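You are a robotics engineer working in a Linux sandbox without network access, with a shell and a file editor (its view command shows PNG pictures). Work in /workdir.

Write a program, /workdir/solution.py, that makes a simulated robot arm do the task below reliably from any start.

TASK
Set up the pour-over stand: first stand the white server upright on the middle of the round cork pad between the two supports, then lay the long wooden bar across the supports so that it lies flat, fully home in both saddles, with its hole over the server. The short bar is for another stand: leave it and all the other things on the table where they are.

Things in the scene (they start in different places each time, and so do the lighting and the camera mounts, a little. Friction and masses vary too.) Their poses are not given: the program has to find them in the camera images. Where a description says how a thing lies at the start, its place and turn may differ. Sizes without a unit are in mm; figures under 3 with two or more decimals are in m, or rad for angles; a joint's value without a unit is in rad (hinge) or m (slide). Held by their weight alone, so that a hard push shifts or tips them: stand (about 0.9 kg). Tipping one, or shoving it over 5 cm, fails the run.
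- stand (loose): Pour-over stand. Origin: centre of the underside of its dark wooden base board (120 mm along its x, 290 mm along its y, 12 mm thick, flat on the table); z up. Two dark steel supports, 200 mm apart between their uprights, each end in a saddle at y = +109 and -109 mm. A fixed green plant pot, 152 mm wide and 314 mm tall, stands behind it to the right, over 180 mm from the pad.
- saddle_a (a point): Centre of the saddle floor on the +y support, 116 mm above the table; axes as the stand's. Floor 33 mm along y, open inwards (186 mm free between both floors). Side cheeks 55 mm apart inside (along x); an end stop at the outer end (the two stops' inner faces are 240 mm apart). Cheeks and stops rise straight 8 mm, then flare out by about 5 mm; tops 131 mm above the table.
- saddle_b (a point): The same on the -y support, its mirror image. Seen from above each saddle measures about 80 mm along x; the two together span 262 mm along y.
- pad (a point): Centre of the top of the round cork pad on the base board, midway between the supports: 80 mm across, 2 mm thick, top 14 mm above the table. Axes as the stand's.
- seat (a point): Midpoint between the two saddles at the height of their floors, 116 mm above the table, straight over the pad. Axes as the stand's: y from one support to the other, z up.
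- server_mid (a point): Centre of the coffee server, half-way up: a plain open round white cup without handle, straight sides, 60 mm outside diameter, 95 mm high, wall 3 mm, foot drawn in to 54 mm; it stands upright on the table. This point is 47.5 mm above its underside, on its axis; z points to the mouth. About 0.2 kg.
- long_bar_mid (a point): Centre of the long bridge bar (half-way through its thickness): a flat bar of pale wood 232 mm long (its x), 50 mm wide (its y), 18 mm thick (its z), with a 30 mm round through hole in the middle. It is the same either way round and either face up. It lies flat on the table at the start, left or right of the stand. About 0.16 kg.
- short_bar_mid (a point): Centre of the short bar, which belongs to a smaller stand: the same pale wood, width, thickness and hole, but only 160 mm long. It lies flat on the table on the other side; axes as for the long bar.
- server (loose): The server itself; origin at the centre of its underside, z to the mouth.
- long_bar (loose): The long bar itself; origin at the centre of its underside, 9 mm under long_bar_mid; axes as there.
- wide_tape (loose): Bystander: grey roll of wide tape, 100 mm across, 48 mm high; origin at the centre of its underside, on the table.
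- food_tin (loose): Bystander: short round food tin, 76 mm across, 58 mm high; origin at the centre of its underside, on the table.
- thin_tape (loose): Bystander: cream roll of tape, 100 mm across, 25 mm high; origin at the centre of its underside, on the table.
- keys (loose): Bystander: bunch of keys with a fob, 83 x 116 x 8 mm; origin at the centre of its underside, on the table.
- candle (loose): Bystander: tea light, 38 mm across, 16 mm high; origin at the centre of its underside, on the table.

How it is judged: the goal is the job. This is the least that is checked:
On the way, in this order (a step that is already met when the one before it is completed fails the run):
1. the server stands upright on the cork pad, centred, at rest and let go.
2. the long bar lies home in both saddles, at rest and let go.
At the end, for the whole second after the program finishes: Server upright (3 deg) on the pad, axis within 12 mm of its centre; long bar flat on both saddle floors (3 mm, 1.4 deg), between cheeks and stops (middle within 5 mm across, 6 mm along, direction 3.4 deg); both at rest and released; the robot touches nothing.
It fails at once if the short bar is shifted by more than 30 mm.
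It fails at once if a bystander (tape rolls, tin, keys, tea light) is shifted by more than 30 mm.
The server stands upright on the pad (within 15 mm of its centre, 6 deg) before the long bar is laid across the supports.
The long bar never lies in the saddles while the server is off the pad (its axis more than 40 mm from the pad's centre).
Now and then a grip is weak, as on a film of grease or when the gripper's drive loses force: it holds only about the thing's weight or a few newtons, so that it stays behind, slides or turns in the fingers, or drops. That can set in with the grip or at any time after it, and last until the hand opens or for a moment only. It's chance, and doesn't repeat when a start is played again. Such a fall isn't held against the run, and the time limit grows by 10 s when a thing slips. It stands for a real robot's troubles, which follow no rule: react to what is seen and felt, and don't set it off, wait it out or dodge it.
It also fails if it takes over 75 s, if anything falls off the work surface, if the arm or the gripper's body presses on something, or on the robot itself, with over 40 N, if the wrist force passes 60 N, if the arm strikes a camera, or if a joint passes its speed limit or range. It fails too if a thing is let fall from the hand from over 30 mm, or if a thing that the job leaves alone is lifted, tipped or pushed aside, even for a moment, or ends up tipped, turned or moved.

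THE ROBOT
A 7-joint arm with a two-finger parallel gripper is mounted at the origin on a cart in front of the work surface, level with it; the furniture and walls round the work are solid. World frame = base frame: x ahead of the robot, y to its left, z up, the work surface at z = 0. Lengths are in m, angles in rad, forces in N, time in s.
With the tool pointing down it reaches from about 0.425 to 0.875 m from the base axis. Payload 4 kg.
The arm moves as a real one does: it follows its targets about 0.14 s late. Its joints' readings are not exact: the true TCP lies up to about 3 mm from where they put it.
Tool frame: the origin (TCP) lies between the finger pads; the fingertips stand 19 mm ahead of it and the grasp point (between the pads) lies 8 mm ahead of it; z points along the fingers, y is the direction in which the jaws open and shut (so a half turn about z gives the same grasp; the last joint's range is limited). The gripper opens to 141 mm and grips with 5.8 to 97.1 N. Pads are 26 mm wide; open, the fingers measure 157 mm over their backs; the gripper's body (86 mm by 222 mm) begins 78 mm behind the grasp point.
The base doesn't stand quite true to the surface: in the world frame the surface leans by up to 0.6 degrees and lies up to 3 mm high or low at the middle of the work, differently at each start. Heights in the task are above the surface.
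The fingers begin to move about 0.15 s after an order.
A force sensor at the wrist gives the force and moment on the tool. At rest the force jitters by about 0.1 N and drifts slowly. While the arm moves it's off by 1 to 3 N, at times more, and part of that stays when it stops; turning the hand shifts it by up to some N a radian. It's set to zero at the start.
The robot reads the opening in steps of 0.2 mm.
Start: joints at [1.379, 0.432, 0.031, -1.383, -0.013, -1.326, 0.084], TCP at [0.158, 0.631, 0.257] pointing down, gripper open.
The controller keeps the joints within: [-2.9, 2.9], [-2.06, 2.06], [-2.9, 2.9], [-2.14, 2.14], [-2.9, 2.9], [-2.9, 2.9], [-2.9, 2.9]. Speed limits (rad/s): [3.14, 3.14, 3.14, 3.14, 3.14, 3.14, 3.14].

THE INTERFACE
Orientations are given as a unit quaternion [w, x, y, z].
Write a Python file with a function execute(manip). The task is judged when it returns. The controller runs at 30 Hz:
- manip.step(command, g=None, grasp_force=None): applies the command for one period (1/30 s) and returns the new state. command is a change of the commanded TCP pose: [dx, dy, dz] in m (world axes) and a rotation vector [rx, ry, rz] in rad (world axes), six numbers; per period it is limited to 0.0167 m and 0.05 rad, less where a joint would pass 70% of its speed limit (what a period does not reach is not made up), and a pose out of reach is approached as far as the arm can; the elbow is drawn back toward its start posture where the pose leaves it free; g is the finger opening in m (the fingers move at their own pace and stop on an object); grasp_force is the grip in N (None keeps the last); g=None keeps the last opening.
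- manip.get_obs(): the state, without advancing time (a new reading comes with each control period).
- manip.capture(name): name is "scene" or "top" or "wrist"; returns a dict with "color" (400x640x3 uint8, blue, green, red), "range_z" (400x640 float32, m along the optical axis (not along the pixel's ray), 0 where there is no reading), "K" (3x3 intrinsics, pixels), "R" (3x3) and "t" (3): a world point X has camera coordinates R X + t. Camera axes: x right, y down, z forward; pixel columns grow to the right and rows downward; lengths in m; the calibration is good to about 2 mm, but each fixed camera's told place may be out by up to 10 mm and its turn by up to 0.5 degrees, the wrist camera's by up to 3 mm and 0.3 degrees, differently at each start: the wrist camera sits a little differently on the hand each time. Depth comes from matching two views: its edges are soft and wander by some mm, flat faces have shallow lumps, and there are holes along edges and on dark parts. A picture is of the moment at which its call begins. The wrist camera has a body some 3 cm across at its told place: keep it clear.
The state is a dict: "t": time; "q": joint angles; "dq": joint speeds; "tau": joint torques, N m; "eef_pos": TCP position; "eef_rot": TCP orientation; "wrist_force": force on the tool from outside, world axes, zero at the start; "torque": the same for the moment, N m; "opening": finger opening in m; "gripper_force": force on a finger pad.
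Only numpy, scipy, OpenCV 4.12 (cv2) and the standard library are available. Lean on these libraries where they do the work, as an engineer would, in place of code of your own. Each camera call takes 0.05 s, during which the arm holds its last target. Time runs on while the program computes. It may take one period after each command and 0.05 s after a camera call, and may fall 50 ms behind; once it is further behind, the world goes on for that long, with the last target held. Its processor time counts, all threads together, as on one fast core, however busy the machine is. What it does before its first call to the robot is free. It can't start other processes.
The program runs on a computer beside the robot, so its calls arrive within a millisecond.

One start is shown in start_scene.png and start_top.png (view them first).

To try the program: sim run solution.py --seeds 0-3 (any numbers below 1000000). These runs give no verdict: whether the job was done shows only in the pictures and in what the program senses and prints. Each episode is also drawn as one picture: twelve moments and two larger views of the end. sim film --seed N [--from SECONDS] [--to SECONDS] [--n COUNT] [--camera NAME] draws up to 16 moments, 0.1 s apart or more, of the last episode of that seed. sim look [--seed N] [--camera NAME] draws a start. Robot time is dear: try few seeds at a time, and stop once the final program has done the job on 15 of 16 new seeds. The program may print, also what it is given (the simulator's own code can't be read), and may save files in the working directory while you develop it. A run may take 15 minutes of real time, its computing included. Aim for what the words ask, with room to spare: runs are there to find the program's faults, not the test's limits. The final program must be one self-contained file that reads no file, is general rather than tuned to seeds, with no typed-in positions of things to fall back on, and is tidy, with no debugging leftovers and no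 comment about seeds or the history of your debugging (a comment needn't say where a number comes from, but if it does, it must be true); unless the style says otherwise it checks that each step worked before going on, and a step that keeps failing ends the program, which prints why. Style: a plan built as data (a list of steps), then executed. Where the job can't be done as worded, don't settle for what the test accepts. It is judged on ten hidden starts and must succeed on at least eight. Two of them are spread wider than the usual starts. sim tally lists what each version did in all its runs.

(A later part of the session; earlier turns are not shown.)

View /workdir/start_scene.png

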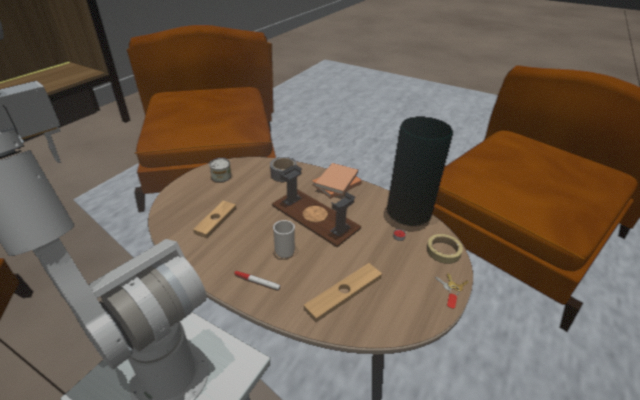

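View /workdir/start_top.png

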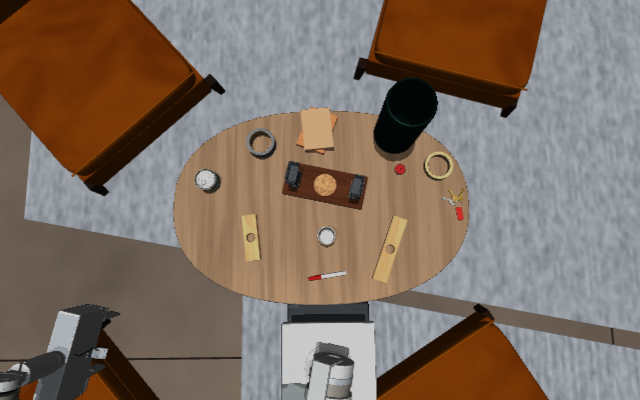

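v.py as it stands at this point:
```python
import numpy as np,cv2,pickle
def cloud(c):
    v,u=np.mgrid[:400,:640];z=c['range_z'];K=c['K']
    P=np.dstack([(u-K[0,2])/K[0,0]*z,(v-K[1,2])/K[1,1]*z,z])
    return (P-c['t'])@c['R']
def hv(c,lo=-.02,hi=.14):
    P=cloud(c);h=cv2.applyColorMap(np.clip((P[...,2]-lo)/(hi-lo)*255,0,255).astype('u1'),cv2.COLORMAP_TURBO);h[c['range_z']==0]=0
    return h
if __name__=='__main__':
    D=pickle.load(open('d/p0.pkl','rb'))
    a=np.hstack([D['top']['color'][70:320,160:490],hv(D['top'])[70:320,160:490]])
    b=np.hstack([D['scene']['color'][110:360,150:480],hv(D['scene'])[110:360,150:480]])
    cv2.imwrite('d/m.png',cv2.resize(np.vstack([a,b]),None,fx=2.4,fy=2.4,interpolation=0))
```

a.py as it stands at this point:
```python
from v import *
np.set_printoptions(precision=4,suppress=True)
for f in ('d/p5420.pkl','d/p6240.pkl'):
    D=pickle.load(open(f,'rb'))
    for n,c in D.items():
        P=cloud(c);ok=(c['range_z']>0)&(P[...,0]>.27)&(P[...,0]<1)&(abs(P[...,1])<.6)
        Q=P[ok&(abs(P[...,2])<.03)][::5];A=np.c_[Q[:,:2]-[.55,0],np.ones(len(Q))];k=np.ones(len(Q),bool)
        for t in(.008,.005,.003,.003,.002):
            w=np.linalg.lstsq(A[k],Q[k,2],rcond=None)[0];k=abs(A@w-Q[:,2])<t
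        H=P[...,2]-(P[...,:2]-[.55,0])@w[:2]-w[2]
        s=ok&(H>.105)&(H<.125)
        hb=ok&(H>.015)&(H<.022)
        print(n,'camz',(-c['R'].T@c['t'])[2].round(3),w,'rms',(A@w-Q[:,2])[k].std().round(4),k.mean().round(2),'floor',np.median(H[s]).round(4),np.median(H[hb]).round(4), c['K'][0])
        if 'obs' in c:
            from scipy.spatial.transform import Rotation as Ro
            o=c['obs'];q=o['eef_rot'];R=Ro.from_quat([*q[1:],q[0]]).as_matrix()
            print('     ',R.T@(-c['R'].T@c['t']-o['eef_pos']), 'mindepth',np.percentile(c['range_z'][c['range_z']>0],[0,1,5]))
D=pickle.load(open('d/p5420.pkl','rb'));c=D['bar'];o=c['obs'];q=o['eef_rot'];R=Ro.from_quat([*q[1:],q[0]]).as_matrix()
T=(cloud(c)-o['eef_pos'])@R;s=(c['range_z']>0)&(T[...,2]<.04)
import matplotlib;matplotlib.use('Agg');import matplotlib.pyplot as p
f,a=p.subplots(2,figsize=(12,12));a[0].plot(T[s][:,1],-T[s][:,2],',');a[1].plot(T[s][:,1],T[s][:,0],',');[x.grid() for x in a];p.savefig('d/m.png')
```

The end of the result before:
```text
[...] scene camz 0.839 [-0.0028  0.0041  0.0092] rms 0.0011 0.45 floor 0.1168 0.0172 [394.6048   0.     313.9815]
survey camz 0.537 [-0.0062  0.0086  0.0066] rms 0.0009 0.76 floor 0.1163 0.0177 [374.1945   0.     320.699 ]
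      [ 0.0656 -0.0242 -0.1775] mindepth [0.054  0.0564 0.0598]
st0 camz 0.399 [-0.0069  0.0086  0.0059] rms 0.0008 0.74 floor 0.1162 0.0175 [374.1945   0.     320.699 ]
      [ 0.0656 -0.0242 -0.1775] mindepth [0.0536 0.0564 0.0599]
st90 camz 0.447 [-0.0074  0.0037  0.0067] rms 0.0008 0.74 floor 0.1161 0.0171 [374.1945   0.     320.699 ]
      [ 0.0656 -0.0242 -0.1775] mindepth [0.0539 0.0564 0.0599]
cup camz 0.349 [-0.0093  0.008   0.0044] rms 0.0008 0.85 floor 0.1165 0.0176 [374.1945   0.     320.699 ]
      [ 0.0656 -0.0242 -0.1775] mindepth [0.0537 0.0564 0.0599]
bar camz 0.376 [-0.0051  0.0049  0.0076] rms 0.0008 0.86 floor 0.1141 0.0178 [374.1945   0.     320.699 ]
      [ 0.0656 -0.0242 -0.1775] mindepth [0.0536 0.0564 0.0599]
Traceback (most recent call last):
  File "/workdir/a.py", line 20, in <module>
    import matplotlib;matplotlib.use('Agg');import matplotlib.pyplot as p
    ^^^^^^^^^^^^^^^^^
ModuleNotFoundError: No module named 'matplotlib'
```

```bash
cd /workdir; cat > a.py <<'E'
from v import *
from scipy.spatial.transform import Rotation as Ro
im=np.zeros((1000,1500,3),'u1');cr=[]
for f,col in (('d/p5420.pkl',(0,0,255)),('d/p6240.pkl',(0,255,0)),('d/p0.pkl',(255,128,0))):
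    D=pickle.load(open(f,'rb'));c=D.get('bar',D.get('wrist'));o=c.get('obs',D.get('obs'));q=o['eef_rot'];R=Ro.from_quat([*q[1:],q[0]]).as_matrix()
    T=(cloud(c)-o['eef_pos'])@R;s=(c['range_z']>0)&(T[...,2]<.04);T=T[s]
    u=(T[:,1]*5000+750).astype(int).clip(0,1499)
    im[(T[:,2]*5000+600).astype(int).clip(0,999),u]=col
    k=T[:,2]>-.05
    im[(-T[k,0]*5000+880).astype(int).clip(0,999),u[k]]=col
    cr.append(cv2.resize(c['color'][215:300,140:600],None,fx=3.2,fy=3.2,interpolation=cv2.INTER_CUBIC))
for y in (600,695,880-65,880+65):cv2.line(im,(0,y),(1500,y),(90,90,90))
for x in (750-351,750,750+351):cv2.line(im,(x,0),(x,1000),(90,90,90))
cv2.imwrite('d/m.png',im);cv2.imwrite('d/m2.png',np.vstack(cr))
E
python3 a.py
```

View /workdir/d/m.png

View /workdir/d/m2.png

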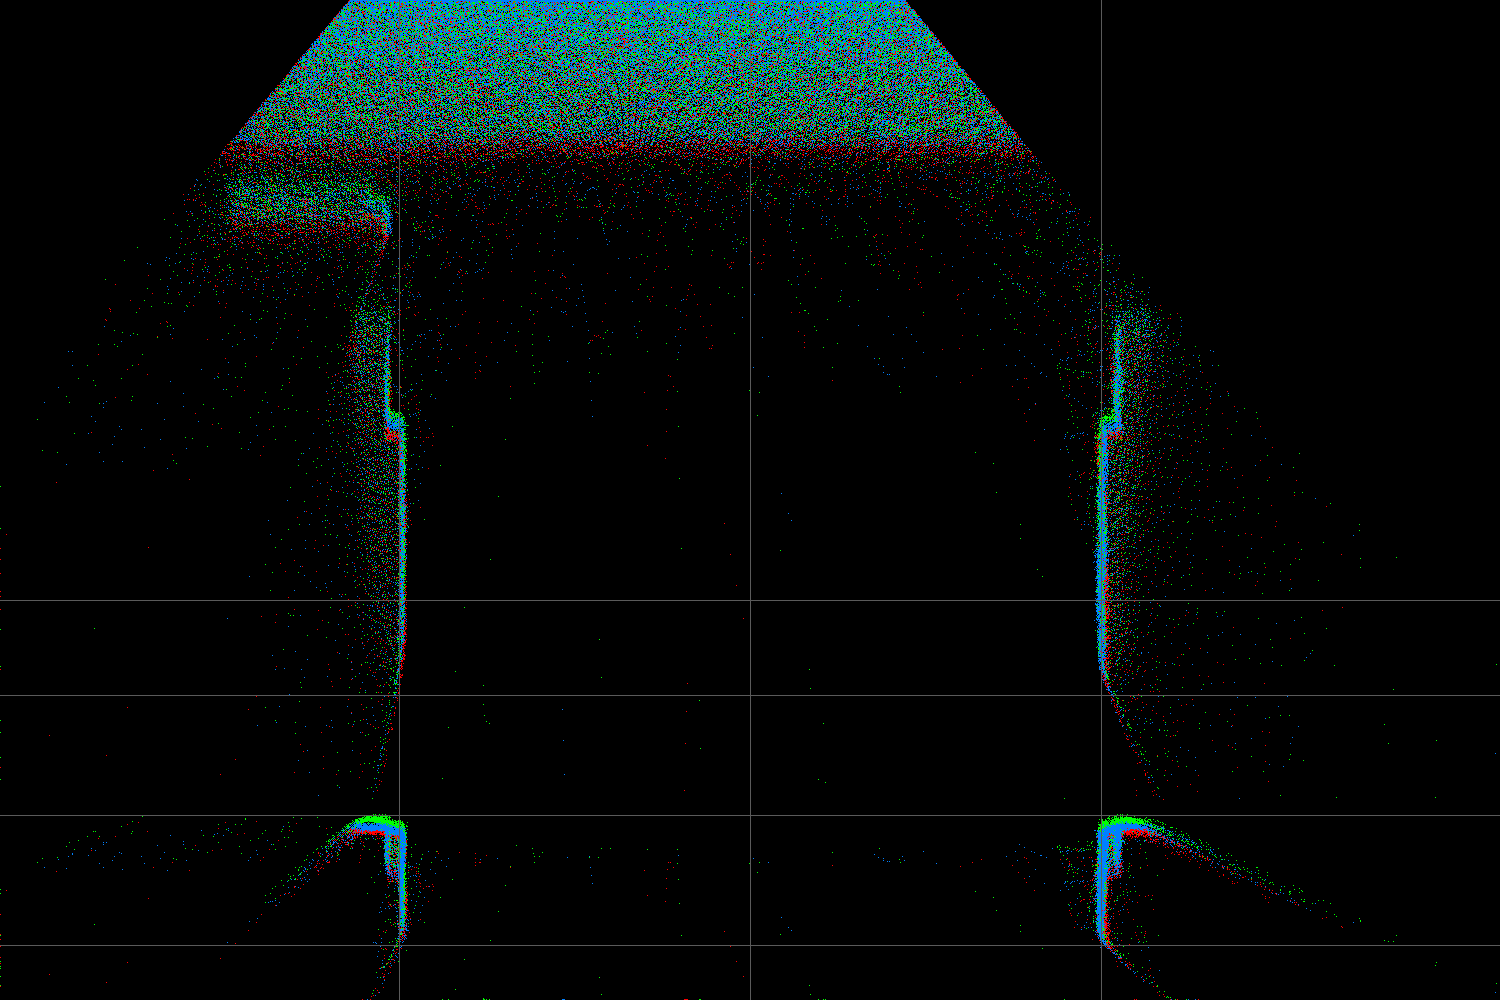

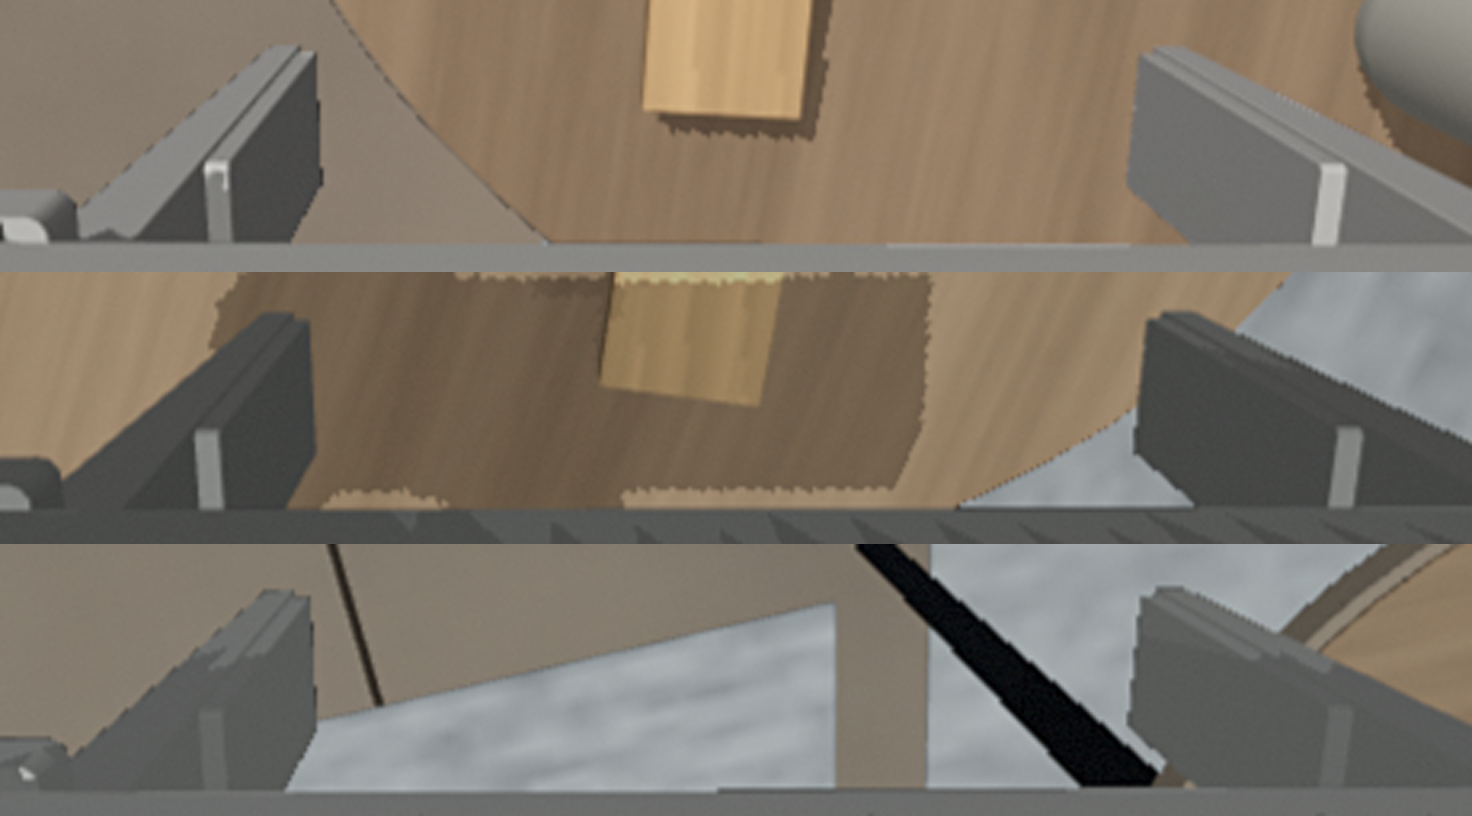

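```bash
cd /workdir; cat > solution.py <<'E'
"""Set up the pour-over stand: the server on the cork pad, then the long bar in the saddles.

The fixed cameras give rough places. The wrist camera gives the exact ones, and it also measures
the part in the fingers, so that the error of its mount cancels between part and target.
Poses are 4x4 matrices in the world frame; lengths are in m, angles in rad, forces in N.
"""
from collections import namedtuple
from itertools import product

import cv2
import numpy as np
from scipy.optimize import least_squares
from scipy.spatial.transform import Rotation

# The things.
BOARD_WIDTH, BOARD_LENGTH, BOARD_TOP = 0.120, 0.290, 0.012
PAD_RADIUS, PAD_TOP = 0.040, 0.014
SADDLE_INNER, SADDLE_OUTER, SADDLE_HALF_WIDTH = 0.093, 0.131, 0.040
SEAT_HEIGHT, SADDLE_TOP = 0.116, 0.131
SERVER_RADIUS, SERVER_WALL, SERVER_HEIGHT = 0.030, 0.003, 0.095
BAR_LENGTH, BAR_WIDTH, BAR_THICKNESS, HOLE_RADIUS = 0.232, 0.050, 0.018, 0.015

# The robot.
PERIOD = 1 / 30
FINGERTIP = 0.019                   # ahead of the TCP
FINGER_HALF_WIDTH, FINGER_THICKNESS = 0.013, 0.008
BODY_FRONT, BODY_HALF_SIZE = -0.070, (0.043, 0.111)
FULL_OPENING = 0.141
MIN_REACH = 0.43
MAX_TWIST = np.radians(150)         # of the hand from the radial direction
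TIME_BUDGET = 72.0

# How the work is done.
GRIP_FORCE, LIGHT_GRIP = 40.0, 6.0
SERVER_OPENING, BAR_OPENING = 0.090, 0.074
SERVER_GRASP_HEIGHT = 0.078         # TCP above the server's underside
SERVER_CARRY_HEIGHT = 0.026         # underside above the table: low, so that a slip cannot topple it
BAR_GRASP_DEPTH = 0.0135            # fingertips below the bar's top face
BAR_CARRY_HEIGHT = 0.166            # top face above the table
TRAVEL_HEIGHT = 0.19                # TCP, with the hand empty
TOUCH_FORCE, BUMP_FORCE = 3.5, 9.0


class StepFailed(Exception):
    """A step did not work; the message says why."""


# ---------------------------------------------------------------- geometry

def make_pose(position=(0, 0, 0), rotation=np.eye(3)):
    pose = np.eye(4)
    pose[:3, :3], pose[:3, 3] = rotation, position
    return pose


def shift(x=0.0, y=0.0, z=0.0):
    return make_pose((x, y, z))


def turn(axis, angle):
    return make_pose(rotation=Rotation.from_euler(axis, angle).as_matrix())


POINT_DOWN = turn("x", np.pi)


def frame(origin, z_axis, x_hint):
    """The pose with this origin and z axis whose x axis is nearest to x_hint."""
    z = np.asarray(z_axis) / np.linalg.norm(z_axis)
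    y = np.cross(z, x_hint)
    y /= np.linalg.norm(y)
    return make_pose(origin, np.column_stack([np.cross(y, z), y, z]))


def to_world(pose, points):
    return np.asarray(points) @ pose[:3, :3].T + pose[:3, 3]


def to_local(pose, points):
    return (np.asarray(points) - pose[:3, 3]) @ pose[:3, :3]


def relative(base, pose):
    return np.linalg.inv(base) @ pose


def wrap(angle):
    return (angle + np.pi) % (2 * np.pi) - np.pi


def heading(pose):
    return np.arctan2(pose[1, 0], pose[0, 0])


def azimuth(pose):
    return np.arctan2(pose[1, 3], pose[0, 3])


def twist(pose):
    """Turn of a pose from the radial direction: about what the last joint has to supply."""
    return wrap(heading(pose) - azimuth(pose))


def tilt(pose):
    return np.arccos(min(abs(pose[2, 2]), 1.0))


def at_height(pose, z):
    return shift(z=z - pose[2, 3]) @ pose


def within_reach(pose):
    """The pose, pushed outwards if it is too near the robot's base."""
    xy = pose[:2, 3]
    return shift(*xy * max(MIN_REACH / np.linalg.norm(xy) - 1, 0)) @ pose


def nearest_flip(pose, wanted_heading):
    """Of a pose and its half turn about z, the one the wrist can take that is nearer a heading."""
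    options = [p for p in (pose, pose @ turn("z", np.pi)) if abs(twist(p)) < MAX_TWIST]
    return min(options, key=lambda p: abs(azimuth(p) + twist(p) - wanted_heading))


def grid(*spans, step=0.006):
    """Points filling the box given by one (low, high) span per axis."""
    axes = [np.linspace(low, high, int(np.ceil((high - low) / step)) + 1) for low, high in spans]
    return np.stack(np.meshgrid(*axes), -1).reshape(-1, len(spans))


def principal_frame(points):
    """Pose at the points' centre with x along their longest extent and z, upwards, along the shortest."""
    centre = points.mean(0)
    _, axes = np.linalg.eigh(np.cov((points - centre).T))
    return frame(centre, axes[:, 0] * np.copysign(1, axes[2, 0]), axes[:, 2])


# ---------------------------------------------------------------- outlines of the things

# An outline is an array of rows (x, y, z, nx, ny): edge points, with normals towards the darker side.

def circle_outline(radius, z, sign, count):
    angle = np.linspace(0, 2 * np.pi, count, endpoint=False)
    radial = np.column_stack([np.cos(angle), np.sin(angle)])
    return np.column_stack([radius * radial, np.full(count, z), sign * radial])


def rectangle_outline(size_x, size_y, z, sign):
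    rows = []
    for side in (-1, 1):
        rows += [(side * size_x / 2, y, z, side * sign, 0)
                 for y, in grid((0.004 - size_y / 2, size_y / 2 - 0.004), step=0.004)]
        rows += [(x, side * size_y / 2, z, 0, side * sign)
                 for x, in grid((0.004 - size_x / 2, size_x / 2 - 0.004), step=0.004)]
    return np.array(rows)


STAND_OUTLINE = np.vstack([circle_outline(PAD_RADIUS, PAD_TOP, 1, 150),
                           rectangle_outline(BOARD_WIDTH, BOARD_LENGTH, BOARD_TOP, -1)])
BAR_OUTLINE = np.vstack([circle_outline(HOLE_RADIUS, 0, -1, 40),
                         rectangle_outline(BAR_LENGTH, BAR_WIDTH, 0, 1)])
SADDLE_POINTS = np.vstack([
    grid((-SADDLE_HALF_WIDTH, SADDLE_HALF_WIDTH), (SADDLE_INNER, SADDLE_OUTER),
         (SEAT_HEIGHT - 0.01, SADDLE_TOP), step=0.01) * (1, side, 1) for side in (-1, 1)])


# ---------------------------------------------------------------- seeing

class View:
    """One picture, with its depth as world points and as heights above the table."""

    def __init__(self, picture, hand=None):
        self.colour, self.depth = picture["color"], picture["range_z"]
        self.K, self.R, self.t = picture["K"], picture["R"], picture["t"]
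        self.eye = -self.R.T @ self.t
        self.hand = hand
        self.points = self.unproject(picture, np.s_[:, :])
        x, y = self.points[..., 0], self.points[..., 1]
        self.valid = (self.depth > 0) & (x > 0.25) & (x < 1.0) & (abs(y) < 0.6)
        self.plane = self.height = None

    @staticmethod
    def unproject(picture, window):
        K, depth = picture["K"], picture["range_z"]
        u = ((np.arange(depth.shape[1]) - K[0, 2]) / K[0, 0])[None, window[1]]
        v = ((np.arange(depth.shape[0]) - K[1, 2]) / K[1, 1])[window[0], None]
        z = depth[window]
        in_camera = np.dstack([u * z, v * z, z]).astype(np.float32)
        R, t = picture["R"], picture["t"]
        return cv2.transform(in_camera, np.column_stack([R.T, -R.T @ t]))

    def level(self):
        """Fit the table plane, and mask out the hand and the smeared depth round it."""
        if self.hand is not None:
            near = (self.depth > 0) & (self.depth < 0.21)
            self.valid &= cv2.dilate(near.astype(np.uint8), np.ones((11, 11))) == 0
        sample = self.points[::4, ::4][self.valid[::4, ::4]].astype(float)
        sample = sample[abs(sample[:, 2]) < 0.04]
        if len(sample) < 200:
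            raise StepFailed("the table is not in view")
        design = np.column_stack([sample[:, :2], np.ones(len(sample))])
        self.plane = np.array([0, 0, np.percentile(sample[:, 2], 35)])
        for band in (0.008, 0.006, 0.004, 0.003, 0.003):
            close = abs(design @ self.plane - sample[:, 2]) < band
            self.plane = np.linalg.lstsq(design[close], sample[close, 2], rcond=None)[0]
        a, b, c = self.plane.astype(np.float32)
        self.height = self.points[..., 2] - a * self.points[..., 0] - b * self.points[..., 1] - c
        return self

    def on_table(self, point, x_hint=(1, 0, 0)):
        """Pose on the table, square to it, under a point."""
        a, b, c = self.plane
        normal = np.array([-a, -b, 1.0])
        above = point[2] - a * point[0] - b * point[1] - c
        return frame(point - above * normal, normal, x_hint)

    def between(self, low, high):
        return self.valid & (self.height > low) & (self.height < high)

    def blobs(self, mask, min_area):
        """The points of each connected part of a mask that covers at least min_area."""
        count, labels, stats, _ = cv2.connectedComponentsWithStats(mask.astype(np.uint8), connectivity=4)
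        for label in range(1, count):
            left, top, width, height, pixels = stats[label]
            if pixels >= 12:
                box = np.s_[top:top + height, left:left + width]
                inside = (labels[box] == label) & (self.depth[box] > 0)
                if np.sum((self.depth[box][inside] / self.K[0, 0]) ** 2) >= min_area:
                    yield self.points[box][inside].astype(float)

    def sample(self, image, points, interpolation=cv2.INTER_LINEAR):
        """An image's values (0 outside it) where a 2D array of points appears, and their depths."""
        in_camera = (points @ self.R.T + self.t) @ self.K.T
        pixels = (in_camera[..., :2] / in_camera[..., 2:]).astype(np.float32)
        return cv2.remap(image, pixels, None, interpolation), in_camera[..., 2]

    def snap(self, pose, outline):
        """Slide and turn a pose in its own plane until its outline lies on the picture's edges.

        Returns the pose and a mask of the outline's points that found their edge.
        """
        blue, green, _ = cv2.split(cv2.log(self.colour.astype(np.float32) + 10))
        paleness = cv2.GaussianBlur(2 * green - blue, (0, 0), 0.8)
        normal = np.column_stack([outline[:, 3:], np.zeros(len(outline))])
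        lever = (outline[:, 0] * normal[:, 1] - outline[:, 1] * normal[:, 0]) / 0.1
        design = np.column_stack([normal[:, :2], lever])
        for reach in (0.007, 0.004, 0.0025):
            steps = np.linspace(-reach, reach, 41)
            probes = to_world(pose, outline[:, None, :3] + steps[:, None] * normal[:, None])
            profile, expected = self.sample(paleness, probes)
            depth, _ = self.sample(self.depth, probes, cv2.INTER_NEAREST)
            hidden = ((depth > 0) & (depth < expected - 0.012)) | (profile == 0)
            drop = -np.gradient(profile, steps, axis=1)
            offset = steps[drop.argmax(1)]
            seen = ~hidden.any(1) & (drop.max(1) > 30) & (abs(offset) < reach)
            if seen.sum() < 10:
                return pose, np.zeros(len(outline), bool)
            A, b = np.vstack([design[seen], 0.5 * np.eye(3)]), np.r_[offset[seen], 0, 0, 0]
            move = least_squares(lambda m: A @ m - b * 1000, np.zeros(3), lambda m: A.copy(),
                                 loss="soft_l1", f_scale=0.3, xtol=1e-3).x / 1000
            pose = pose @ shift(*move[:2]) @ turn("z", move[2] / 0.1)
        return pose, seen & (abs(offset - design @ move) < 0.001)


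def find_stand(view):
    """Rough pose of the stand from its two saddles, or None."""
    mask = cv2.morphologyEx(view.between(0.1, 1.0).astype(np.uint8), cv2.MORPH_CLOSE, np.ones((3, 3)))
    saddles = []
    for points in view.blobs(mask, 0.0008):
        local = to_local(view.on_table(points.mean(0)), points)
        points = points[local[:, 2] > 0.1]
        if len(points) and np.percentile(local[:, 2], 90) < SADDLE_TOP + 0.015:
            saddles.append(points.mean(0))
    pairs = [(abs(np.linalg.norm(a - b) - SADDLE_INNER - SADDLE_OUTER), a, b)
             for a, b in product(saddles, saddles) if a[1] > b[1]]
    misfit, a, b = min(pairs, key=lambda pair: pair[0], default=(np.inf, None, None))
    return view.on_table((a + b) / 2, np.cross(a - b, (0, 0, 1))) if misfit < 0.025 else None


def find_server(view):
    """Rough pose of the upright server, or None: a ring of its size and height with nothing round it."""
    cell, size = 0.004, 400

    def footprint(low, high):
        cells = np.round(view.points[view.between(low, high)][:, :2] / cell).astype(int) + (0, size // 2)
        image = np.zeros((size, size), np.float32)
        image[cells[:, 0], cells[:, 1]] = 1
        return image

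    radius = np.hypot(*np.mgrid[-12:13, -12:13]) * cell
    ring = np.select([abs(radius - 0.028) < 0.006, radius < 0.014, radius > 0.040], [1.0, -1.0, -0.5])
    score = (cv2.filter2D(footprint(0.067, 0.112), -1, ring)
             - cv2.filter2D(footprint(0.116, 1.0), -1, (radius < 0.040) * 2.0))
    row, column = np.unravel_index(score.argmax(), score.shape)
    if score[row, column] < 12:
        return None
    return view.on_table(np.array([row * cell, (column - size // 2) * cell, 0.0]))


def fit_server(points, eye, guess):
    """Pose of the server (centre of its underside) from the points near a guess, or None."""
    pose = guess
    for margin in (0.016, 0.006):
        local = to_local(pose, points)
        radius = np.hypot(local[:, 0], local[:, 1])
        wall = local[(abs(radius - SERVER_RADIUS) < margin) & (local[:, 2] > 0.03) & (local[:, 2] < 0.125)]
        if len(wall) < 150:
            return None
        wall = wall[::len(wall) // 600 + 1]
        outside = np.sum(wall[:, :2] * (to_local(pose, eye) - wall)[:, :2], 1) > 0
        wanted = SERVER_RADIUS - SERVER_WALL * ~outside
        middle = SERVER_HEIGHT * 0.75

        def misfit(p):
            axis = p[:2] + np.outer(wall[:, 2] - middle, p[2:])
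            return np.linalg.norm(wall[:, :2] - axis, axis=1) - wanted

        fit = least_squares(misfit, np.zeros(4), loss="cauchy", f_scale=0.001, x_scale=(1, 1, 30, 30),
                            xtol=1e-3)
        rim = np.percentile(wall[:, 2], 98)
        pose = pose @ frame((*fit.x[:2], middle), (*fit.x[2:], 1), (1, 0, 0)) @ shift(z=rim - middle - SERVER_HEIGHT)
    return pose if np.median(abs(fit.fun)) < 0.002 else None


def find_bar(view):
    """Rough pose of the long bar (centre of its top face), or None: a smooth strip of its size."""
    known = view.valid.astype(np.float32)
    weight = cv2.GaussianBlur(known, (0, 0), 1.0)
    height = cv2.GaussianBlur(view.height * known, (0, 0), 1.0) / np.maximum(weight, 1e-3)
    rise = cv2.magnitude(cv2.Sobel(height, -1, 1, 0), cv2.Sobel(height, -1, 0, 1)) / 8
    steepest = 0.7 if view.hand is None else 1.1
    smooth = rise < steepest * view.depth / view.K[0, 0]
    best, best_misfit = None, 0.03
    for points in view.blobs(view.between(0.010, 0.2) & smooth, 0.004):
        pose = principal_frame(points)
        low, high = np.percentile(to_local(pose, points), (0.5, 99.5), axis=0)
        misfit = np.abs(high - low - (BAR_LENGTH - 0.005, BAR_WIDTH - 0.004, 0.004)).max()
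        if misfit < best_misfit:
            best, best_misfit = pose @ shift(*(low + high)[:2] / 2), misfit
    return best


def fit_bar(view, guess):
    """Exact pose of the bar near a guess, or None. Its hole or an end has to be in view."""
    pose = guess
    points = view.points[::2, ::2][view.depth[::2, ::2] > 0]
    for band in (0.006, 0.002):
        local = to_local(pose, points)
        along = abs(local[:, 0])
        face = local[(along > 0.022) & (along < 0.105) & (abs(local[:, 1]) < 0.018) & (abs(local[:, 2]) < band)]
        if len(face) < 100:
            return None
        a, b, c = np.linalg.lstsq(np.column_stack([face[:, :2], np.ones(len(face))]), face[:, 2], rcond=None)[0]
        pose = pose @ frame((0, 0, c), (-a, -b, 1), (1, 0, 0))
    pose, found = view.snap(pose, BAR_OUTLINE)
    lengthwise, crosswise = np.sum(abs(BAR_OUTLINE[found, 3:]) > 0.7, axis=0)
    return pose if lengthwise >= 7 and crosswise >= 18 else None


def fit_held_bar(view, expected):
    """Pose of the bar in the hand's frame, or None. It may have slid and pivoted between the pads."""
    pose = fit_bar(view, view.hand @ expected)
    if pose is None:
        local = to_local(view.hand, view.points[::2, ::2][view.depth[::2, ::2] > 0])
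        strip = local[(abs(local[:, 1]) < 0.015) & (local[:, 0] > 0.015) & (local[:, 0] < 0.06)
                      & (abs(local[:, 2]) < 0.06)]
        if len(strip) < 100:
            return None
        line = least_squares(lambda p: p[0] * strip[:, 0] + p[1] - strip[:, 2], (0, 0),
                             loss="soft_l1", f_scale=0.001).x
        face = view.hand @ frame((0, expected[1, 3], line[1]), (line[0], 0, -1), (1, 0, 0))
        fits = (fit_bar(view, face @ shift(x)) for x in sorted(np.arange(-4, 5) * 0.009, key=abs))
        pose = next((fit for fit in fits if fit is not None), None)
    return None if pose is None else relative(view.hand, pose)


def hand_collides(grasp, opening, obstacles):
    """Whether the fingers or the body, brought in along the fingers, would meet obstacle points."""
    x, y, z = to_local(grasp, obstacles).T
    x, y, margin = abs(x), abs(y), 0.004
    fingers = ((x < FINGER_HALF_WIDTH + margin) & (z < FINGERTIP)
               & (y > opening / 2 - margin) & (y < opening / 2 + FINGER_THICKNESS + margin))
    body = (x < BODY_HALF_SIZE[0] + margin) & (y < BODY_HALF_SIZE[1] + margin) & (z < BODY_FRONT + margin)
    return np.sum(fingers | body) > 3


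# ---------------------------------------------------------------- moving

class Arm:
    """Smooth, force-guarded motion of the hand, and the gripper."""

    def __init__(self, manip):
        self.manip = manip
        self.state = manip.get_obs()
        self.goal = self.pose

    @property
    def pose(self):
        rotation = Rotation.from_quat(np.roll(self.state["eef_rot"], -1))
        return make_pose(self.state["eef_pos"], rotation.as_matrix())

    @property
    def force(self):
        return np.array(self.state["wrist_force"])

    @staticmethod
    def difference(start, end):
        rotation = Rotation.from_matrix(end[:3, :3] @ start[:3, :3].T)
        return np.r_[end[:3, 3] - start[:3, 3], rotation.as_rotvec()]

    def step(self, goal=None, trim=0.0, **gripper):
        """One period towards a new goal; trim is added to the command to cancel a following error."""
        goal = self.goal if goal is None else goal
        self.state = self.manip.step(self.difference(self.goal, goal) + trim, **gripper)
        self.goal = goal

    def wait(self, duration):
        for _ in range(round(duration / PERIOD)):
            self.step()

    def halt(self):
        """Take back the part of the command that the arm has not yet followed."""
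        self.move(self.pose, guarded=False, speed=1.0)

    def move(self, target, speed=0.45, guarded=True, watch=None):
        """Go straight to a pose. watch is called every period and may raise StepFailed."""
        start = self.goal
        spin = azimuth(target) + twist(target) - azimuth(start) - twist(start)
        offset, lean = np.split(self.difference(start, target @ np.eye(4)), 2)
        lean = self.difference(turn("z", spin) @ start, target)[3:]
        distance, angle = np.linalg.norm(offset), abs(spin) + np.linalg.norm(lean)
        duration = max(1.5 * distance / speed, 1.5 * angle / 1.4, np.sqrt(distance * 2.0 / speed))
        count = int(duration / PERIOD) + 1
        force = self.force
        for phase in np.arange(1, count + 1) / count:
            share = phase * phase * (3 - 2 * phase)
            rotation = Rotation.from_rotvec(share * lean) * Rotation.from_euler("z", share * spin)
            self.step(make_pose(start[:3, 3] + share * offset, rotation.as_matrix() @ start[:3, :3]))
            try:
                if guarded and np.linalg.norm(self.force - force) > BUMP_FORCE:
                    raise StepFailed("the hand met something")
                if watch:
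                    watch()
            except StepFailed:
                self.halt()
                raise

    def settle(self, tolerance=0.0007):
        """Trim the command until the arm stands at its goal."""
        self.wait(0.17)
        for _ in range(30):
            error = self.difference(self.pose, self.goal)
            if np.linalg.norm(error[:3]) < tolerance and np.linalg.norm(error[3:]) < 5 * tolerance:
                return
            self.step(trim=np.clip(0.12 * error, -0.003, 0.003))
        if np.linalg.norm(error[:3]) > 0.005:
            raise StepFailed("the arm cannot reach the place")

    def press_on(self, direction, distance, speed=0.02):
        """Creep along a direction, giving way to side forces; True if something stops the hand."""
        rest = self.force
        origin = self.pose[:3, 3]
        for _ in range(int((distance / speed + 0.4) / PERIOD)):
            force = self.force - rest
            push = -force @ direction
            if push > TOUCH_FORCE:
                self.halt()
                return True
            if (self.pose[:3, 3] - origin) @ direction > distance:
                break
            side = force + push * direction
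            give = side * max(1 - 1.5 / max(np.linalg.norm(side), 1e-6), 0) * 0.0001
            self.step(shift(*speed * PERIOD * direction + give) @ self.goal)
        self.halt()
        return False

    def open(self, opening, wait=True):
        self.step(g=opening)
        for _ in range(45 if wait else 0):
            if abs(self.state["opening"] - opening) < 0.003:
                break
            self.step()

    def close(self):
        """Close the fingers until they stop, and return the opening."""
        self.step(g=0.0, grasp_force=GRIP_FORCE)
        self.wait(0.27)
        for _ in range(25):
            before = self.state["opening"]
            self.wait(0.1)
            if abs(self.state["opening"] - before) < 0.0003:
                break
        return self.state["opening"]

    def capture(self):
        self.state = self.manip.get_obs()
        return self.manip.capture("wrist")

    def view(self):
        picture = self.capture()
        return View(picture, self.pose)


# ---------------------------------------------------------------- the job

DOWN = np.array([0.0, 0.0, -1.0])


class Job:
    """What is known about the scene, and the steps that act on it."""

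    def __init__(self, manip):
        self.manip = manip
        self.arm = Arm(manip)
        picture = self.arm.capture()
        self.eye_in_hand = to_local(self.arm.pose, -picture["R"].T @ picture["t"])
        self.stand = self.server = self.bar = None      # latest poses
        self.bar_home = None                            # where the bar first lay: known to be clear
        self.tall_points = None                         # the plant pot
        self.obstacles = None
        self.held = None                                # pose of the held thing in the hand's frame

    # -- looking

    @property
    def work_heading(self):
        """The hand's heading when it lays the bar; the stand is measured with the same."""
        return heading(self.stand) + np.pi / 2

    def rise(self):
        if self.arm.goal[2, 3] < TRAVEL_HEIGHT:
            self.arm.move(at_height(self.arm.goal, TRAVEL_HEIGHT), guarded=False)

    def look_at(self, thing, hand_heading, height):
        """Put the wrist camera over a thing, with the TCP at a height, and take a picture."""
        self.arm.open(FULL_OPENING, wait=False) if self.arm.goal[2, 3] >= TRAVEL_HEIGHT else None
        self.rise()
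        self.arm.open(FULL_OPENING, wait=False)
        distance = height - self.eye_in_hand[2] - thing[2, 3]
        over = shift(*thing[:2, 3], height) @ turn("z", hand_heading) @ POINT_DOWN
        self.arm.move(within_reach(over @ shift(0.07 * distance - self.eye_in_hand[0], -self.eye_in_hand[1])))
        self.arm.wait(0.25)
        return self.arm.view().level()

    def fixed_views(self):
        return [View(self.manip.capture(name)).level() for name in ("top", "scene")]

    def search(self, finder, name):
        """Move the arm out of the fixed cameras' way and find a lost thing."""
        self.rise()
        self.arm.move(shift(0.3, 0.45, 0.33) @ turn("z", np.pi / 2) @ POINT_DOWN)
        return self.first_sighting(finder, self.fixed_views(), name)

    @staticmethod
    def first_sighting(finder, views, name):
        for view in views:
            pose = finder(view)
            if pose is not None:
                return pose
        raise StepFailed(f"the {name} is not to be seen")

    def survey(self):
        top, scene = self.fixed_views()
        self.stand = self.first_sighting(find_stand, (top, scene), "stand")
        self.server = self.first_sighting(find_server, (scene, top), "upright server")
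        self.bar = self.first_sighting(find_bar, (top, scene), "long bar")
        self.tall_points = top.points[top.between(0.15, 0.33) & (top.points[..., 0] > 0.55)]

    def measure_stand(self):
        view = self.look_at(self.stand @ shift(z=SADDLE_TOP), self.work_heading, 0.34)
        rough = find_stand(view)
        if rough is None:
            rough = view.on_table(self.stand[:3, 3], self.stand[:3, 0])
        pose, found = view.snap(rough, STAND_OUTLINE)
        if found.sum() < 60:
            raise StepFailed("the stand's edges are not clear")
        self.stand = pose
        return view

    # -- the server

    def see_server(self, view):
        rough = find_server(view)
        return None if rough is None else fit_server(view.points[view.between(0.02, 0.13)], view.eye, rough)

    def server_route(self):
        """Points on the table from the server to the pad, passing clear of the saddles."""
        x, y, _ = to_local(self.stand, self.server[:3, 3])
        widest = np.radians(38)
        route = [(x, y, 0), (0, 0, 0)]
        if np.hypot(x, y) > 0.055 and np.arctan2(abs(y), abs(x)) > widest:
            gate = 0.115 * np.array([np.cos(widest), np.sin(widest), 0])
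            route.insert(1, np.copysign(gate, (x, y, 0)))
        return to_world(self.stand, route)

    def jaws_along(self, start, end):
        """Upright pose at start whose y axis, the line of the jaws, points along the way to end."""
        way = end - start if np.linalg.norm(end - start) > 0.03 else self.stand[:3, 0]
        up = self.stand[:3, 2]
        return nearest_flip(frame(start, up, np.cross(up, way)), self.work_heading)

    def measure_server(self):
        for _ in range(2):
            hand_heading = heading(self.jaws_along(*self.server_route()[:2]))
            server = self.see_server(self.look_at(self.server @ shift(z=SERVER_HEIGHT), hand_heading, 0.22))
            if server is not None:
                self.server = server
                return
            self.server = self.search(find_server, "upright server")
        raise StepFailed("the server does not show in the wrist camera")

    def held_server(self):
        picture = self.arm.capture()
        points = View.unproject(picture, np.s_[100:290:2, 240:520:2]).reshape(-1, 3)
        local = to_local(self.arm.pose, points)
        clear_of_fingers = (local[:, 0] > FINGER_HALF_WIDTH + 0.004) | (abs(local[:, 1]) < 0.02)
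        return local[clear_of_fingers & (abs(local[:, 2]) < 0.06) & (np.hypot(*local[:, :2].T) < 0.05)]

    def grasp_server(self):
        place = self.jaws_along(*self.server_route()[:2])
        upright = frame(self.server[:3, 3], self.server[:3, 2] if tilt(self.server) > 0.12 else place[:3, 2],
                        place[:3, 0])
        grasp = upright @ shift(z=SERVER_GRASP_HEIGHT) @ POINT_DOWN
        self.arm.open(SERVER_OPENING, wait=False)
        self.arm.move(grasp @ shift(z=-0.055))
        self.arm.move(grasp, speed=0.15)
        self.arm.settle(0.0012)
        if abs(self.arm.close() - 2 * SERVER_RADIUS) > 0.006:
            raise StepFailed("the fingers did not close on the server")
        expected = shift(z=SERVER_GRASP_HEIGHT) @ POINT_DOWN
        seen = fit_server(self.held_server(), self.eye_in_hand, expected)
        if seen is None:
            raise StepFailed("the server is not seen between the fingers")
        centre = to_world(seen, (0, 0, SERVER_GRASP_HEIGHT))
        self.held = shift(*centre[:2]) @ expected

    def carry_server(self):
        """Carry the server just above the table, jaws along the way, watching it for slip."""
        def rim_and_front():
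            points = self.held_server()
            if len(points) < 100 or self.arm.state["opening"] < 2 * SERVER_RADIUS - 0.006:
                raise StepFailed("the server has left the fingers")
            return np.array([np.percentile(points[:, 2], 5), np.median(points[:, 0])])

        reference, last_look = rim_and_front(), self.arm.state["t"]

        def watch():
            nonlocal last_look
            if self.arm.state["t"] - last_look > 0.17:
                last_look = self.arm.state["t"]
                if np.abs(rim_and_front() - reference).max() > 0.004:
                    raise StepFailed("the server slips")

        route = self.server_route()
        for start, end in zip(route, route[1:]):
            carried = self.jaws_along(start, end) @ shift(z=SERVER_CARRY_HEIGHT)
            hand = carried @ np.linalg.inv(self.held)
            self.arm.move(hand, speed=0.15, watch=watch)
            self.arm.move(shift(*end - start) @ hand, speed=0.2, watch=watch)
        self.arm.settle()
        last_look = 0.0
        watch()

    def lower_server(self):
        if not self.arm.press_on(DOWN, SERVER_CARRY_HEIGHT - PAD_TOP + 0.006):
            print("no touch was felt at the pad's height")
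        self.release(SERVER_OPENING)

    def check_server(self):
        server = self.see_server(self.measure_stand())
        if server is None:
            raise StepFailed("the server is not standing near the pad")
        self.server = server
        on_stand = relative(self.stand, server)
        miss = np.hypot(*to_world(on_stand, (0, 0, SERVER_HEIGHT * 0.75))[:2])
        print(f"server: {miss * 1000:.1f} mm from the pad's centre")
        if miss > 0.006 or tilt(on_stand) > 0.1:
            raise StepFailed("the server is not upright on the middle of the pad")

    def put_server_down(self):
        """After a mishap: stand the server where it is, but not across the board's edge."""
        if self.held is not None:
            x, y, _ = to_local(self.stand, (self.arm.pose @ self.held)[:3, 3])
            outside = abs(x) - BOARD_WIDTH / 2
            if -0.012 < outside < SERVER_RADIUS + 0.008:
                back = np.sign(x) * (SERVER_RADIUS + 0.008 - outside) * self.stand[:3, 0]
                self.arm.move(shift(*back) @ self.arm.goal, speed=0.1, guarded=False)
            self.arm.wait(0.2)
            self.server = self.arm.pose @ self.held
            self.arm.press_on(DOWN, max(self.server[2, 3] - self.stand[2, 3], 0) + 0.003, speed=0.03)
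        self.release(SERVER_OPENING)

    def release(self, opening):
        self.arm.open(opening)
        self.held = None
        self.arm.move(self.arm.goal @ shift(z=-0.045), speed=0.3, guarded=False)

    # -- the bar

    def see_bar(self, view):
        rough = find_bar(view)
        return None if rough is None else fit_bar(view, rough)

    def measure_bar(self):
        for _ in range(2):
            rough = nearest_flip(self.bar, self.work_heading)
            view = self.look_at(rough, heading(rough), min(rough[2, 3] + 0.23, 0.34))
            bar = self.see_bar(view)
            if bar is not None:
                break
            self.bar = self.search(find_bar, "long bar")
        else:
            raise StepFailed("the long bar does not show in the wrist camera")
        self.bar = nearest_flip(bar, heading(rough))
        if self.bar_home is None:
            self.bar_home = self.bar
        points = view.points[::2, ::2][view.between(0.007, 0.33)[::2, ::2]]
        own = np.all(abs(to_local(bar, points)) < (BAR_LENGTH / 2 + 0.008, BAR_WIDTH / 2 + 0.008, 0.03), axis=1)
        rim = circle_outline(SERVER_RADIUS, SERVER_HEIGHT, 1, 60)[:, :3]
        self.obstacles = np.vstack([points[~own], self.tall_points,
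                                    to_world(self.stand, SADDLE_POINTS), to_world(self.server, rim)])

    def bar_grasp(self):
        """The grasp nearest to a square one at the bar's middle that leaves the hand room."""
        choices = product((0, 0.03, -0.03, 0.06, -0.06, 0.095, -0.095), np.radians((0, 20, -20, 40, -40)))
        for along, lean in sorted(choices, key=lambda c: abs(c[0]) + 0.15 * abs(c[1])):
            depth = BAR_GRASP_DEPTH - FINGER_HALF_WIDTH * abs(np.sin(lean))
            grasp = self.bar @ shift(along, 0, -depth) @ turn("y", lean) @ shift(z=FINGERTIP) @ POINT_DOWN
            reachable = np.hypot(*to_world(grasp, (0, 0, -0.3))[:2]) > MIN_REACH - 0.03
            if reachable and tilt(grasp) < 0.8 and not hand_collides(grasp, BAR_OPENING, self.obstacles):
                return grasp
        raise StepFailed("there is no room for the hand at the long bar")

    def grasp_bar(self):
        grasp = self.bar_grasp()
        above = grasp @ shift(z=-0.035)
        self.arm.open(BAR_OPENING, wait=False)
        self.arm.move(at_height(above, max(above[2, 3], 0.09)))
        self.arm.move(above, speed=0.25)
        self.arm.open(BAR_OPENING)
        self.arm.move(grasp @ shift(z=-0.005), speed=0.12)
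        self.arm.settle(0.001)
        if self.arm.press_on(grasp[:3, 2], 0.005):
            self.arm.move(self.arm.goal @ shift(z=-0.0015))
        if abs(self.arm.close() - BAR_WIDTH) > 0.005:
            raise StepFailed("the fingers did not close on the bar")
        self.held = relative(self.arm.pose, self.bar)

    def bar_in_fingers(self):
        if self.arm.state["opening"] < BAR_WIDTH - 0.008:
            raise StepFailed("the bar has left the fingers")
        self.bar = self.arm.pose @ self.held

    def measure_held_bar(self):
        """Measure the bar in the hand anew; returns how far its ends have moved there."""
        self.bar_in_fingers()
        held = fit_held_bar(self.arm.view(), self.held)
        if held is None:
            raise StepFailed("the bar has slipped out of place in the fingers")
        ends = [(BAR_LENGTH / 2, 0, 0), (-BAR_LENGTH / 2, 0, 0)]
        moved = np.linalg.norm(to_world(held, ends) - to_world(self.held, ends), axis=1).max()
        self.held = held
        return moved

    def move_bar(self, pose, speed=0.4):
        self.arm.move(pose @ np.linalg.inv(self.held), speed=speed, watch=self.bar_in_fingers)

    def lift_bar(self):
        if abs(self.held[0, 3]) > 0.04 or tilt(self.held) > 0.2:
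            raise StepFailed("the bar can only be held askew here, so it is moved to a clear place first")
        self.measure_held_bar()
        self.move_bar(shift(z=0.022) @ self.bar, speed=0.15)
        self.arm.wait(0.1)
        if self.measure_held_bar() > 0.004:
            raise StepFailed("the bar slips as it is lifted")
        if self.bar[2, 3] < BAR_CARRY_HEIGHT:
            self.move_bar(at_height(self.bar, self.stand[2, 3] + BAR_CARRY_HEIGHT))

    def over_seat(self, height):
        """Pose of the bar in line with the saddles, its top face at a height above the table."""
        return nearest_flip(self.stand @ shift(z=height) @ turn("z", np.pi / 2), self.work_heading)

    def carry_bar(self):
        """Turn the bar while it is over the open table, then bring it over the saddles."""
        hover = self.over_seat(BAR_CARRY_HEIGHT)
        away = (self.bar[:3, 3] - hover[:3, 3]) * (1, 1, 0)
        self.move_bar(shift(*away * min(0.29 / np.linalg.norm(away), 1)) @ hover)
        self.measure_held_bar()
        self.move_bar(hover)
        for _ in range(3):
            self.move_bar(self.over_seat(SADDLE_TOP + BAR_THICKNESS + 0.006), speed=0.15)
            self.arm.settle()
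            if self.measure_held_bar() < 0.0015:
                return
        raise StepFailed("the bar keeps moving in the fingers")

    def lower_bar(self):
        seated = SEAT_HEIGHT + BAR_THICKNESS
        self.arm.press_on(DOWN, relative(self.stand, self.bar)[2, 3] - seated + 0.004)
        self.bar = self.arm.pose @ self.held
        if relative(self.stand, self.bar)[2, 3] - seated > 0.010:
            raise StepFailed("the bar catches on top of a saddle")
        self.release(BAR_OPENING)

    def check_bar(self):
        view = self.measure_stand()
        guess = self.over_seat(SEAT_HEIGHT + BAR_THICKNESS)
        bar = fit_bar(view, guess)
        if bar is None:
            raise StepFailed("the bar is not lying in the saddles")
        self.bar = bar
        error = relative(guess, bar)
        along, across, _ = error[:3, 3]
        highest = to_world(error, [(BAR_LENGTH / 2, 0, 0), (-BAR_LENGTH / 2, 0, 0)])[:, 2].max()
        print(f"bar: {along * 1000:.1f} mm along, {across * 1000:.1f} mm across, "
              f"higher end {highest * 1000:.1f} mm over its seat")
        if highest > 0.0025 or abs(along) > 0.006 or abs(across) > 0.0045 or tilt(error) > 0.05:
            raise StepFailed("the bar is not fully home")

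    def put_bar_down(self):
        """After a mishap: if the bar is still in the fingers, lay it back where it first lay."""
        if self.held is not None and self.arm.state["opening"] > BAR_WIDTH - 0.008:
            home = self.bar_home
            try:
                if np.linalg.norm((self.bar - home)[:2, 3]) > 0.02:
                    self.move_bar(at_height(self.bar, BAR_CARRY_HEIGHT + 0.03))
                    self.move_bar(at_height(home, BAR_CARRY_HEIGHT + 0.03))
                self.move_bar(shift(z=0.015) @ home, speed=0.2)
            except StepFailed as failure:
                print(f"while laying the bar back: {failure}")
            if self.arm.state["opening"] > BAR_WIDTH - 0.008:
                self.arm.step(grasp_force=LIGHT_GRIP)
                self.arm.wait(0.2)
                self.arm.press_on(DOWN, self.bar[2, 3] - home[2, 3] + 0.002, speed=0.03)
        self.release(BAR_OPENING)


# ---------------------------------------------------------------- the plan

# Each action checks its own result. If it fails, the remedy runs and the plan resumes at the named step.
Step = namedtuple("Step", "name action remedy resume")

PLAN = [
    Step("survey the table", Job.survey, None, "survey the table"),
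    Step("measure the stand", Job.measure_stand, None, "measure the stand"),
    Step("measure the server", Job.measure_server, None, "measure the server"),
    Step("grasp the server", Job.grasp_server, Job.put_server_down, "measure the server"),
    Step("carry the server", Job.carry_server, Job.put_server_down, "measure the server"),
    Step("lower the server", Job.lower_server, Job.put_server_down, "measure the server"),
    Step("check the server", Job.check_server, None, "measure the server"),
    Step("measure the bar", Job.measure_bar, None, "measure the bar"),
    Step("grasp the bar", Job.grasp_bar, Job.put_bar_down, "measure the bar"),
    Step("lift the bar", Job.lift_bar, Job.put_bar_down, "measure the bar"),
    Step("carry the bar", Job.carry_bar, Job.put_bar_down, "measure the bar"),
    Step("lower the bar", Job.lower_bar, Job.put_bar_down, "measure the bar"),
    Step("check the bar", Job.check_bar, None, "measure the bar"),
]
MAX_FAILURES = 3    # of any one step


def execute(manip):
    job = Job(manip)
    names = [step.name for step in PLAN]
    failures = dict.fromkeys(names, 0)
    index = 0
    while index < len(PLAN):
        step = PLAN[index]
        try:
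            step.action(job)
            index += 1
        except StepFailed as failure:
            print(f"{job.arm.state['t']:.1f} s: could not {step.name}: {failure}")
            failures[step.name] += 1
            if step.remedy:
                step.remedy(job)
            if failures[step.name] >= MAX_FAILURES:
                print(f"Stopped: '{step.name}' failed {MAX_FAILURES} times.")
                return
            index = names.index(step.resume)
    print(f"Done after {job.arm.state['t']:.1f} s.")
E
cat > off.py <<'E'
import pickle,time,numpy as np,solution as S,cv2
from solution import *
np.set_printoptions(precision=4,suppress=True)
def d(p): return None if p is None else (np.round(p[:3,3]*1000,1),round(np.degrees(heading(p)),2),round(np.degrees(tilt(p)),2))
for f in ('d/p0.pkl','d/p5420.pkl','d/p6240.pkl'):
    D=pickle.load(open(f,'rb'))
    for n,c in D.items():
        if n in('obs','wrist'):continue
        t=time.time();v=View(c,np.eye(4) if 'obs' in c else None).level();t1=time.time()
        st,sv,b=find_stand(v),find_server(v),find_bar(v)
        print(n,d(st),d(sv),d(b),round(t1-t,3),round(time.time()-t1,3))
        if 'obs' in c:
            t=time.time()
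            if st is not None: p,k=v.snap(st,STAND_OUTLINE);print('    stand',d(p),k[:150].sum(),k[150:].sum())
            if sv is not None: print('    server',d(fit_server(v.points[v.between(.02,.13)],v.eye,sv)))
            if b is not None: print('    bar',d(fit_bar(v,b)))
            print('    ',round(time.time()-t,3))
E
python3 off.py
```

```text
top (array([604.1,  79. ,   5.9]), np.float64(-17.02), np.float64(0.36)) None None 0.013 0.022
scene (array([592.4,  72.8,  10.3]), np.float64(-17.29), np.float64(0.74)) (array([480. , 175.8,  11.8]), np.float64(0.0), np.float64(0.74)) (array([ 410.2, -335.7,   22.7]), np.float64(130.45), np.float64(1.36)) 0.006 0.017
top (array([540.5, -42.7,   0.3]), np.float64(-15.92), np.float64(0.28)) None (array([463.5, 371.3,  15.5]), np.float64(-174.99), np.float64(0.43)) 0.01 0.017
scene (array([546.5, -45. , -10. ]), np.float64(-14.52), np.float64(0.35)) (array([412. , 131.9, -10.9]), np.float64(-0.0), np.float64(0.35)) (array([466.2, 371.1,   5.5]), np.float64(-174.96), np.float64(2.23)) 0.005 0.017
survey (array([545.7, -43.5,  -2.5]), np.float64(-16.72), np.float64(0.3)) (array([420. , 136. ,  -3.6]), np.float64(0.0), np.float64(0.3)) None 0.006 0.02
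    stand (array([545.6, -44. ,  -2.5]), np.float64(-16.98), np.float64(0.3)) 146 138
    server (array([418.8, 131.2,  -9.4]), np.float64(0.0), np.float64(2.22))
     0.018
st0 (array([546.6, -43.6,  -2.6]), np.float64(-16.86), np.float64(0.26)) None None 0.005 0.02
    stand (array([545.7, -43.5,  -2.6]), np.float64(-16.99), np.float64(0.26)) 150 109
     0.009
st90 (array([552.3, -47.9,  -2.2]), np.float64(-17.18), np.float64(0.58)) (array([420. , 132. ,  -3.8]), np.float64(0.0), np.float64(0.58)) None 0.004 0.019
    stand (array([550.8, -46.8,  -2.2]), np.float64(-16.85), np.float64(0.58)) 145 127
    server (array([422.6, 129. ,  -6.2]), np.float64(-0.02), np.float64(1.26))
     0.017
cup None (array([416., 128.,  -4.]), np.float64(0.0), np.float64(0.23)) None 0.008 0.018
    server (array([416.3, 131. ,  -5.1]), np.float64(-0.0), np.float64(0.65))
     0.006
bar None (array([416. , 132. ,  -3.5]), np.float64(0.0), np.float64(0.22)) (array([474.6, 370.4,  13.9]), np.float64(-175.72), np.float64(0.13)) 0.004 0.017
    server (array([412. , 130.7,  -4.7]), np.float64(0.0), np.float64(0.37))
    bar (array([473.7, 369.5,  13.9]), np.float64(-175.89), np.float64(0.13))
     0.02
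top (array([622. ,  75.2,  12.8]), np.float64(-3.77), np.float64(0.25)) None (array([ 470.7, -299. ,   31.6]), np.float64(-167.4), np.float64(1.15)) 0.007 0.018
scene (array([627.8,  88.1,   9.2]), np.float64(-5.0), np.float64(0.26)) (array([468. , 148. ,   9.8]), np.float64(0.0), np.float64(0.26)) (array([ 472.9, -289.3,   24.9]), np.float64(-168.35), np.float64(2.81)) 0.003 0.017
survey (array([620.3,  80.6,   6.8]), np.float64(-4.98), np.float64(0.61)) (array([460.1, 143.9,   8.4]), np.float64(0.0), np.float64(0.61)) None 0.005 0.019
    stand (array([619.2,  80.7,   6.8]), np.float64(-4.78), np.float64(0.61)) 148 134
    server (array([459.3, 141.3,   1.8]), np.float64(-0.01), np.float64(1.39))
     0.014
st0 (array([618.9,  80.1,   6.1]), np.float64(-4.93), np.float64(0.63)) None None 0.005 0.019
    stand (array([618.6,  80.1,   6.1]), np.float64(-4.83), np.float64(0.63)) 150 135
     0.009
st90 (array([621.4,  76.7,   6.4]), np.float64(-4.79), np.float64(0.48)) (array([460.1, 140. ,   7.8]), np.float64(0.0), np.float64(0.48)) None 0.004 0.019
    stand (array([620. ,  78.6,   6.4]), np.float64(-4.81), np.float64(0.48)) 148 128
    server (array([461. , 140.3,   5.4]), np.float64(-0.0), np.float64(0.2))
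     0.016
cup None None None 0.004 0.014
     0.0
bar None None (array([ 471.8, -295.7,   24.5]), np.float64(-168.71), np.float64(0.33)) 0.005 0.016
    bar (array([ 470.5, -296.5,   24.5]), np.float64(-168.56), np.float64(0.42))
     0.009
```

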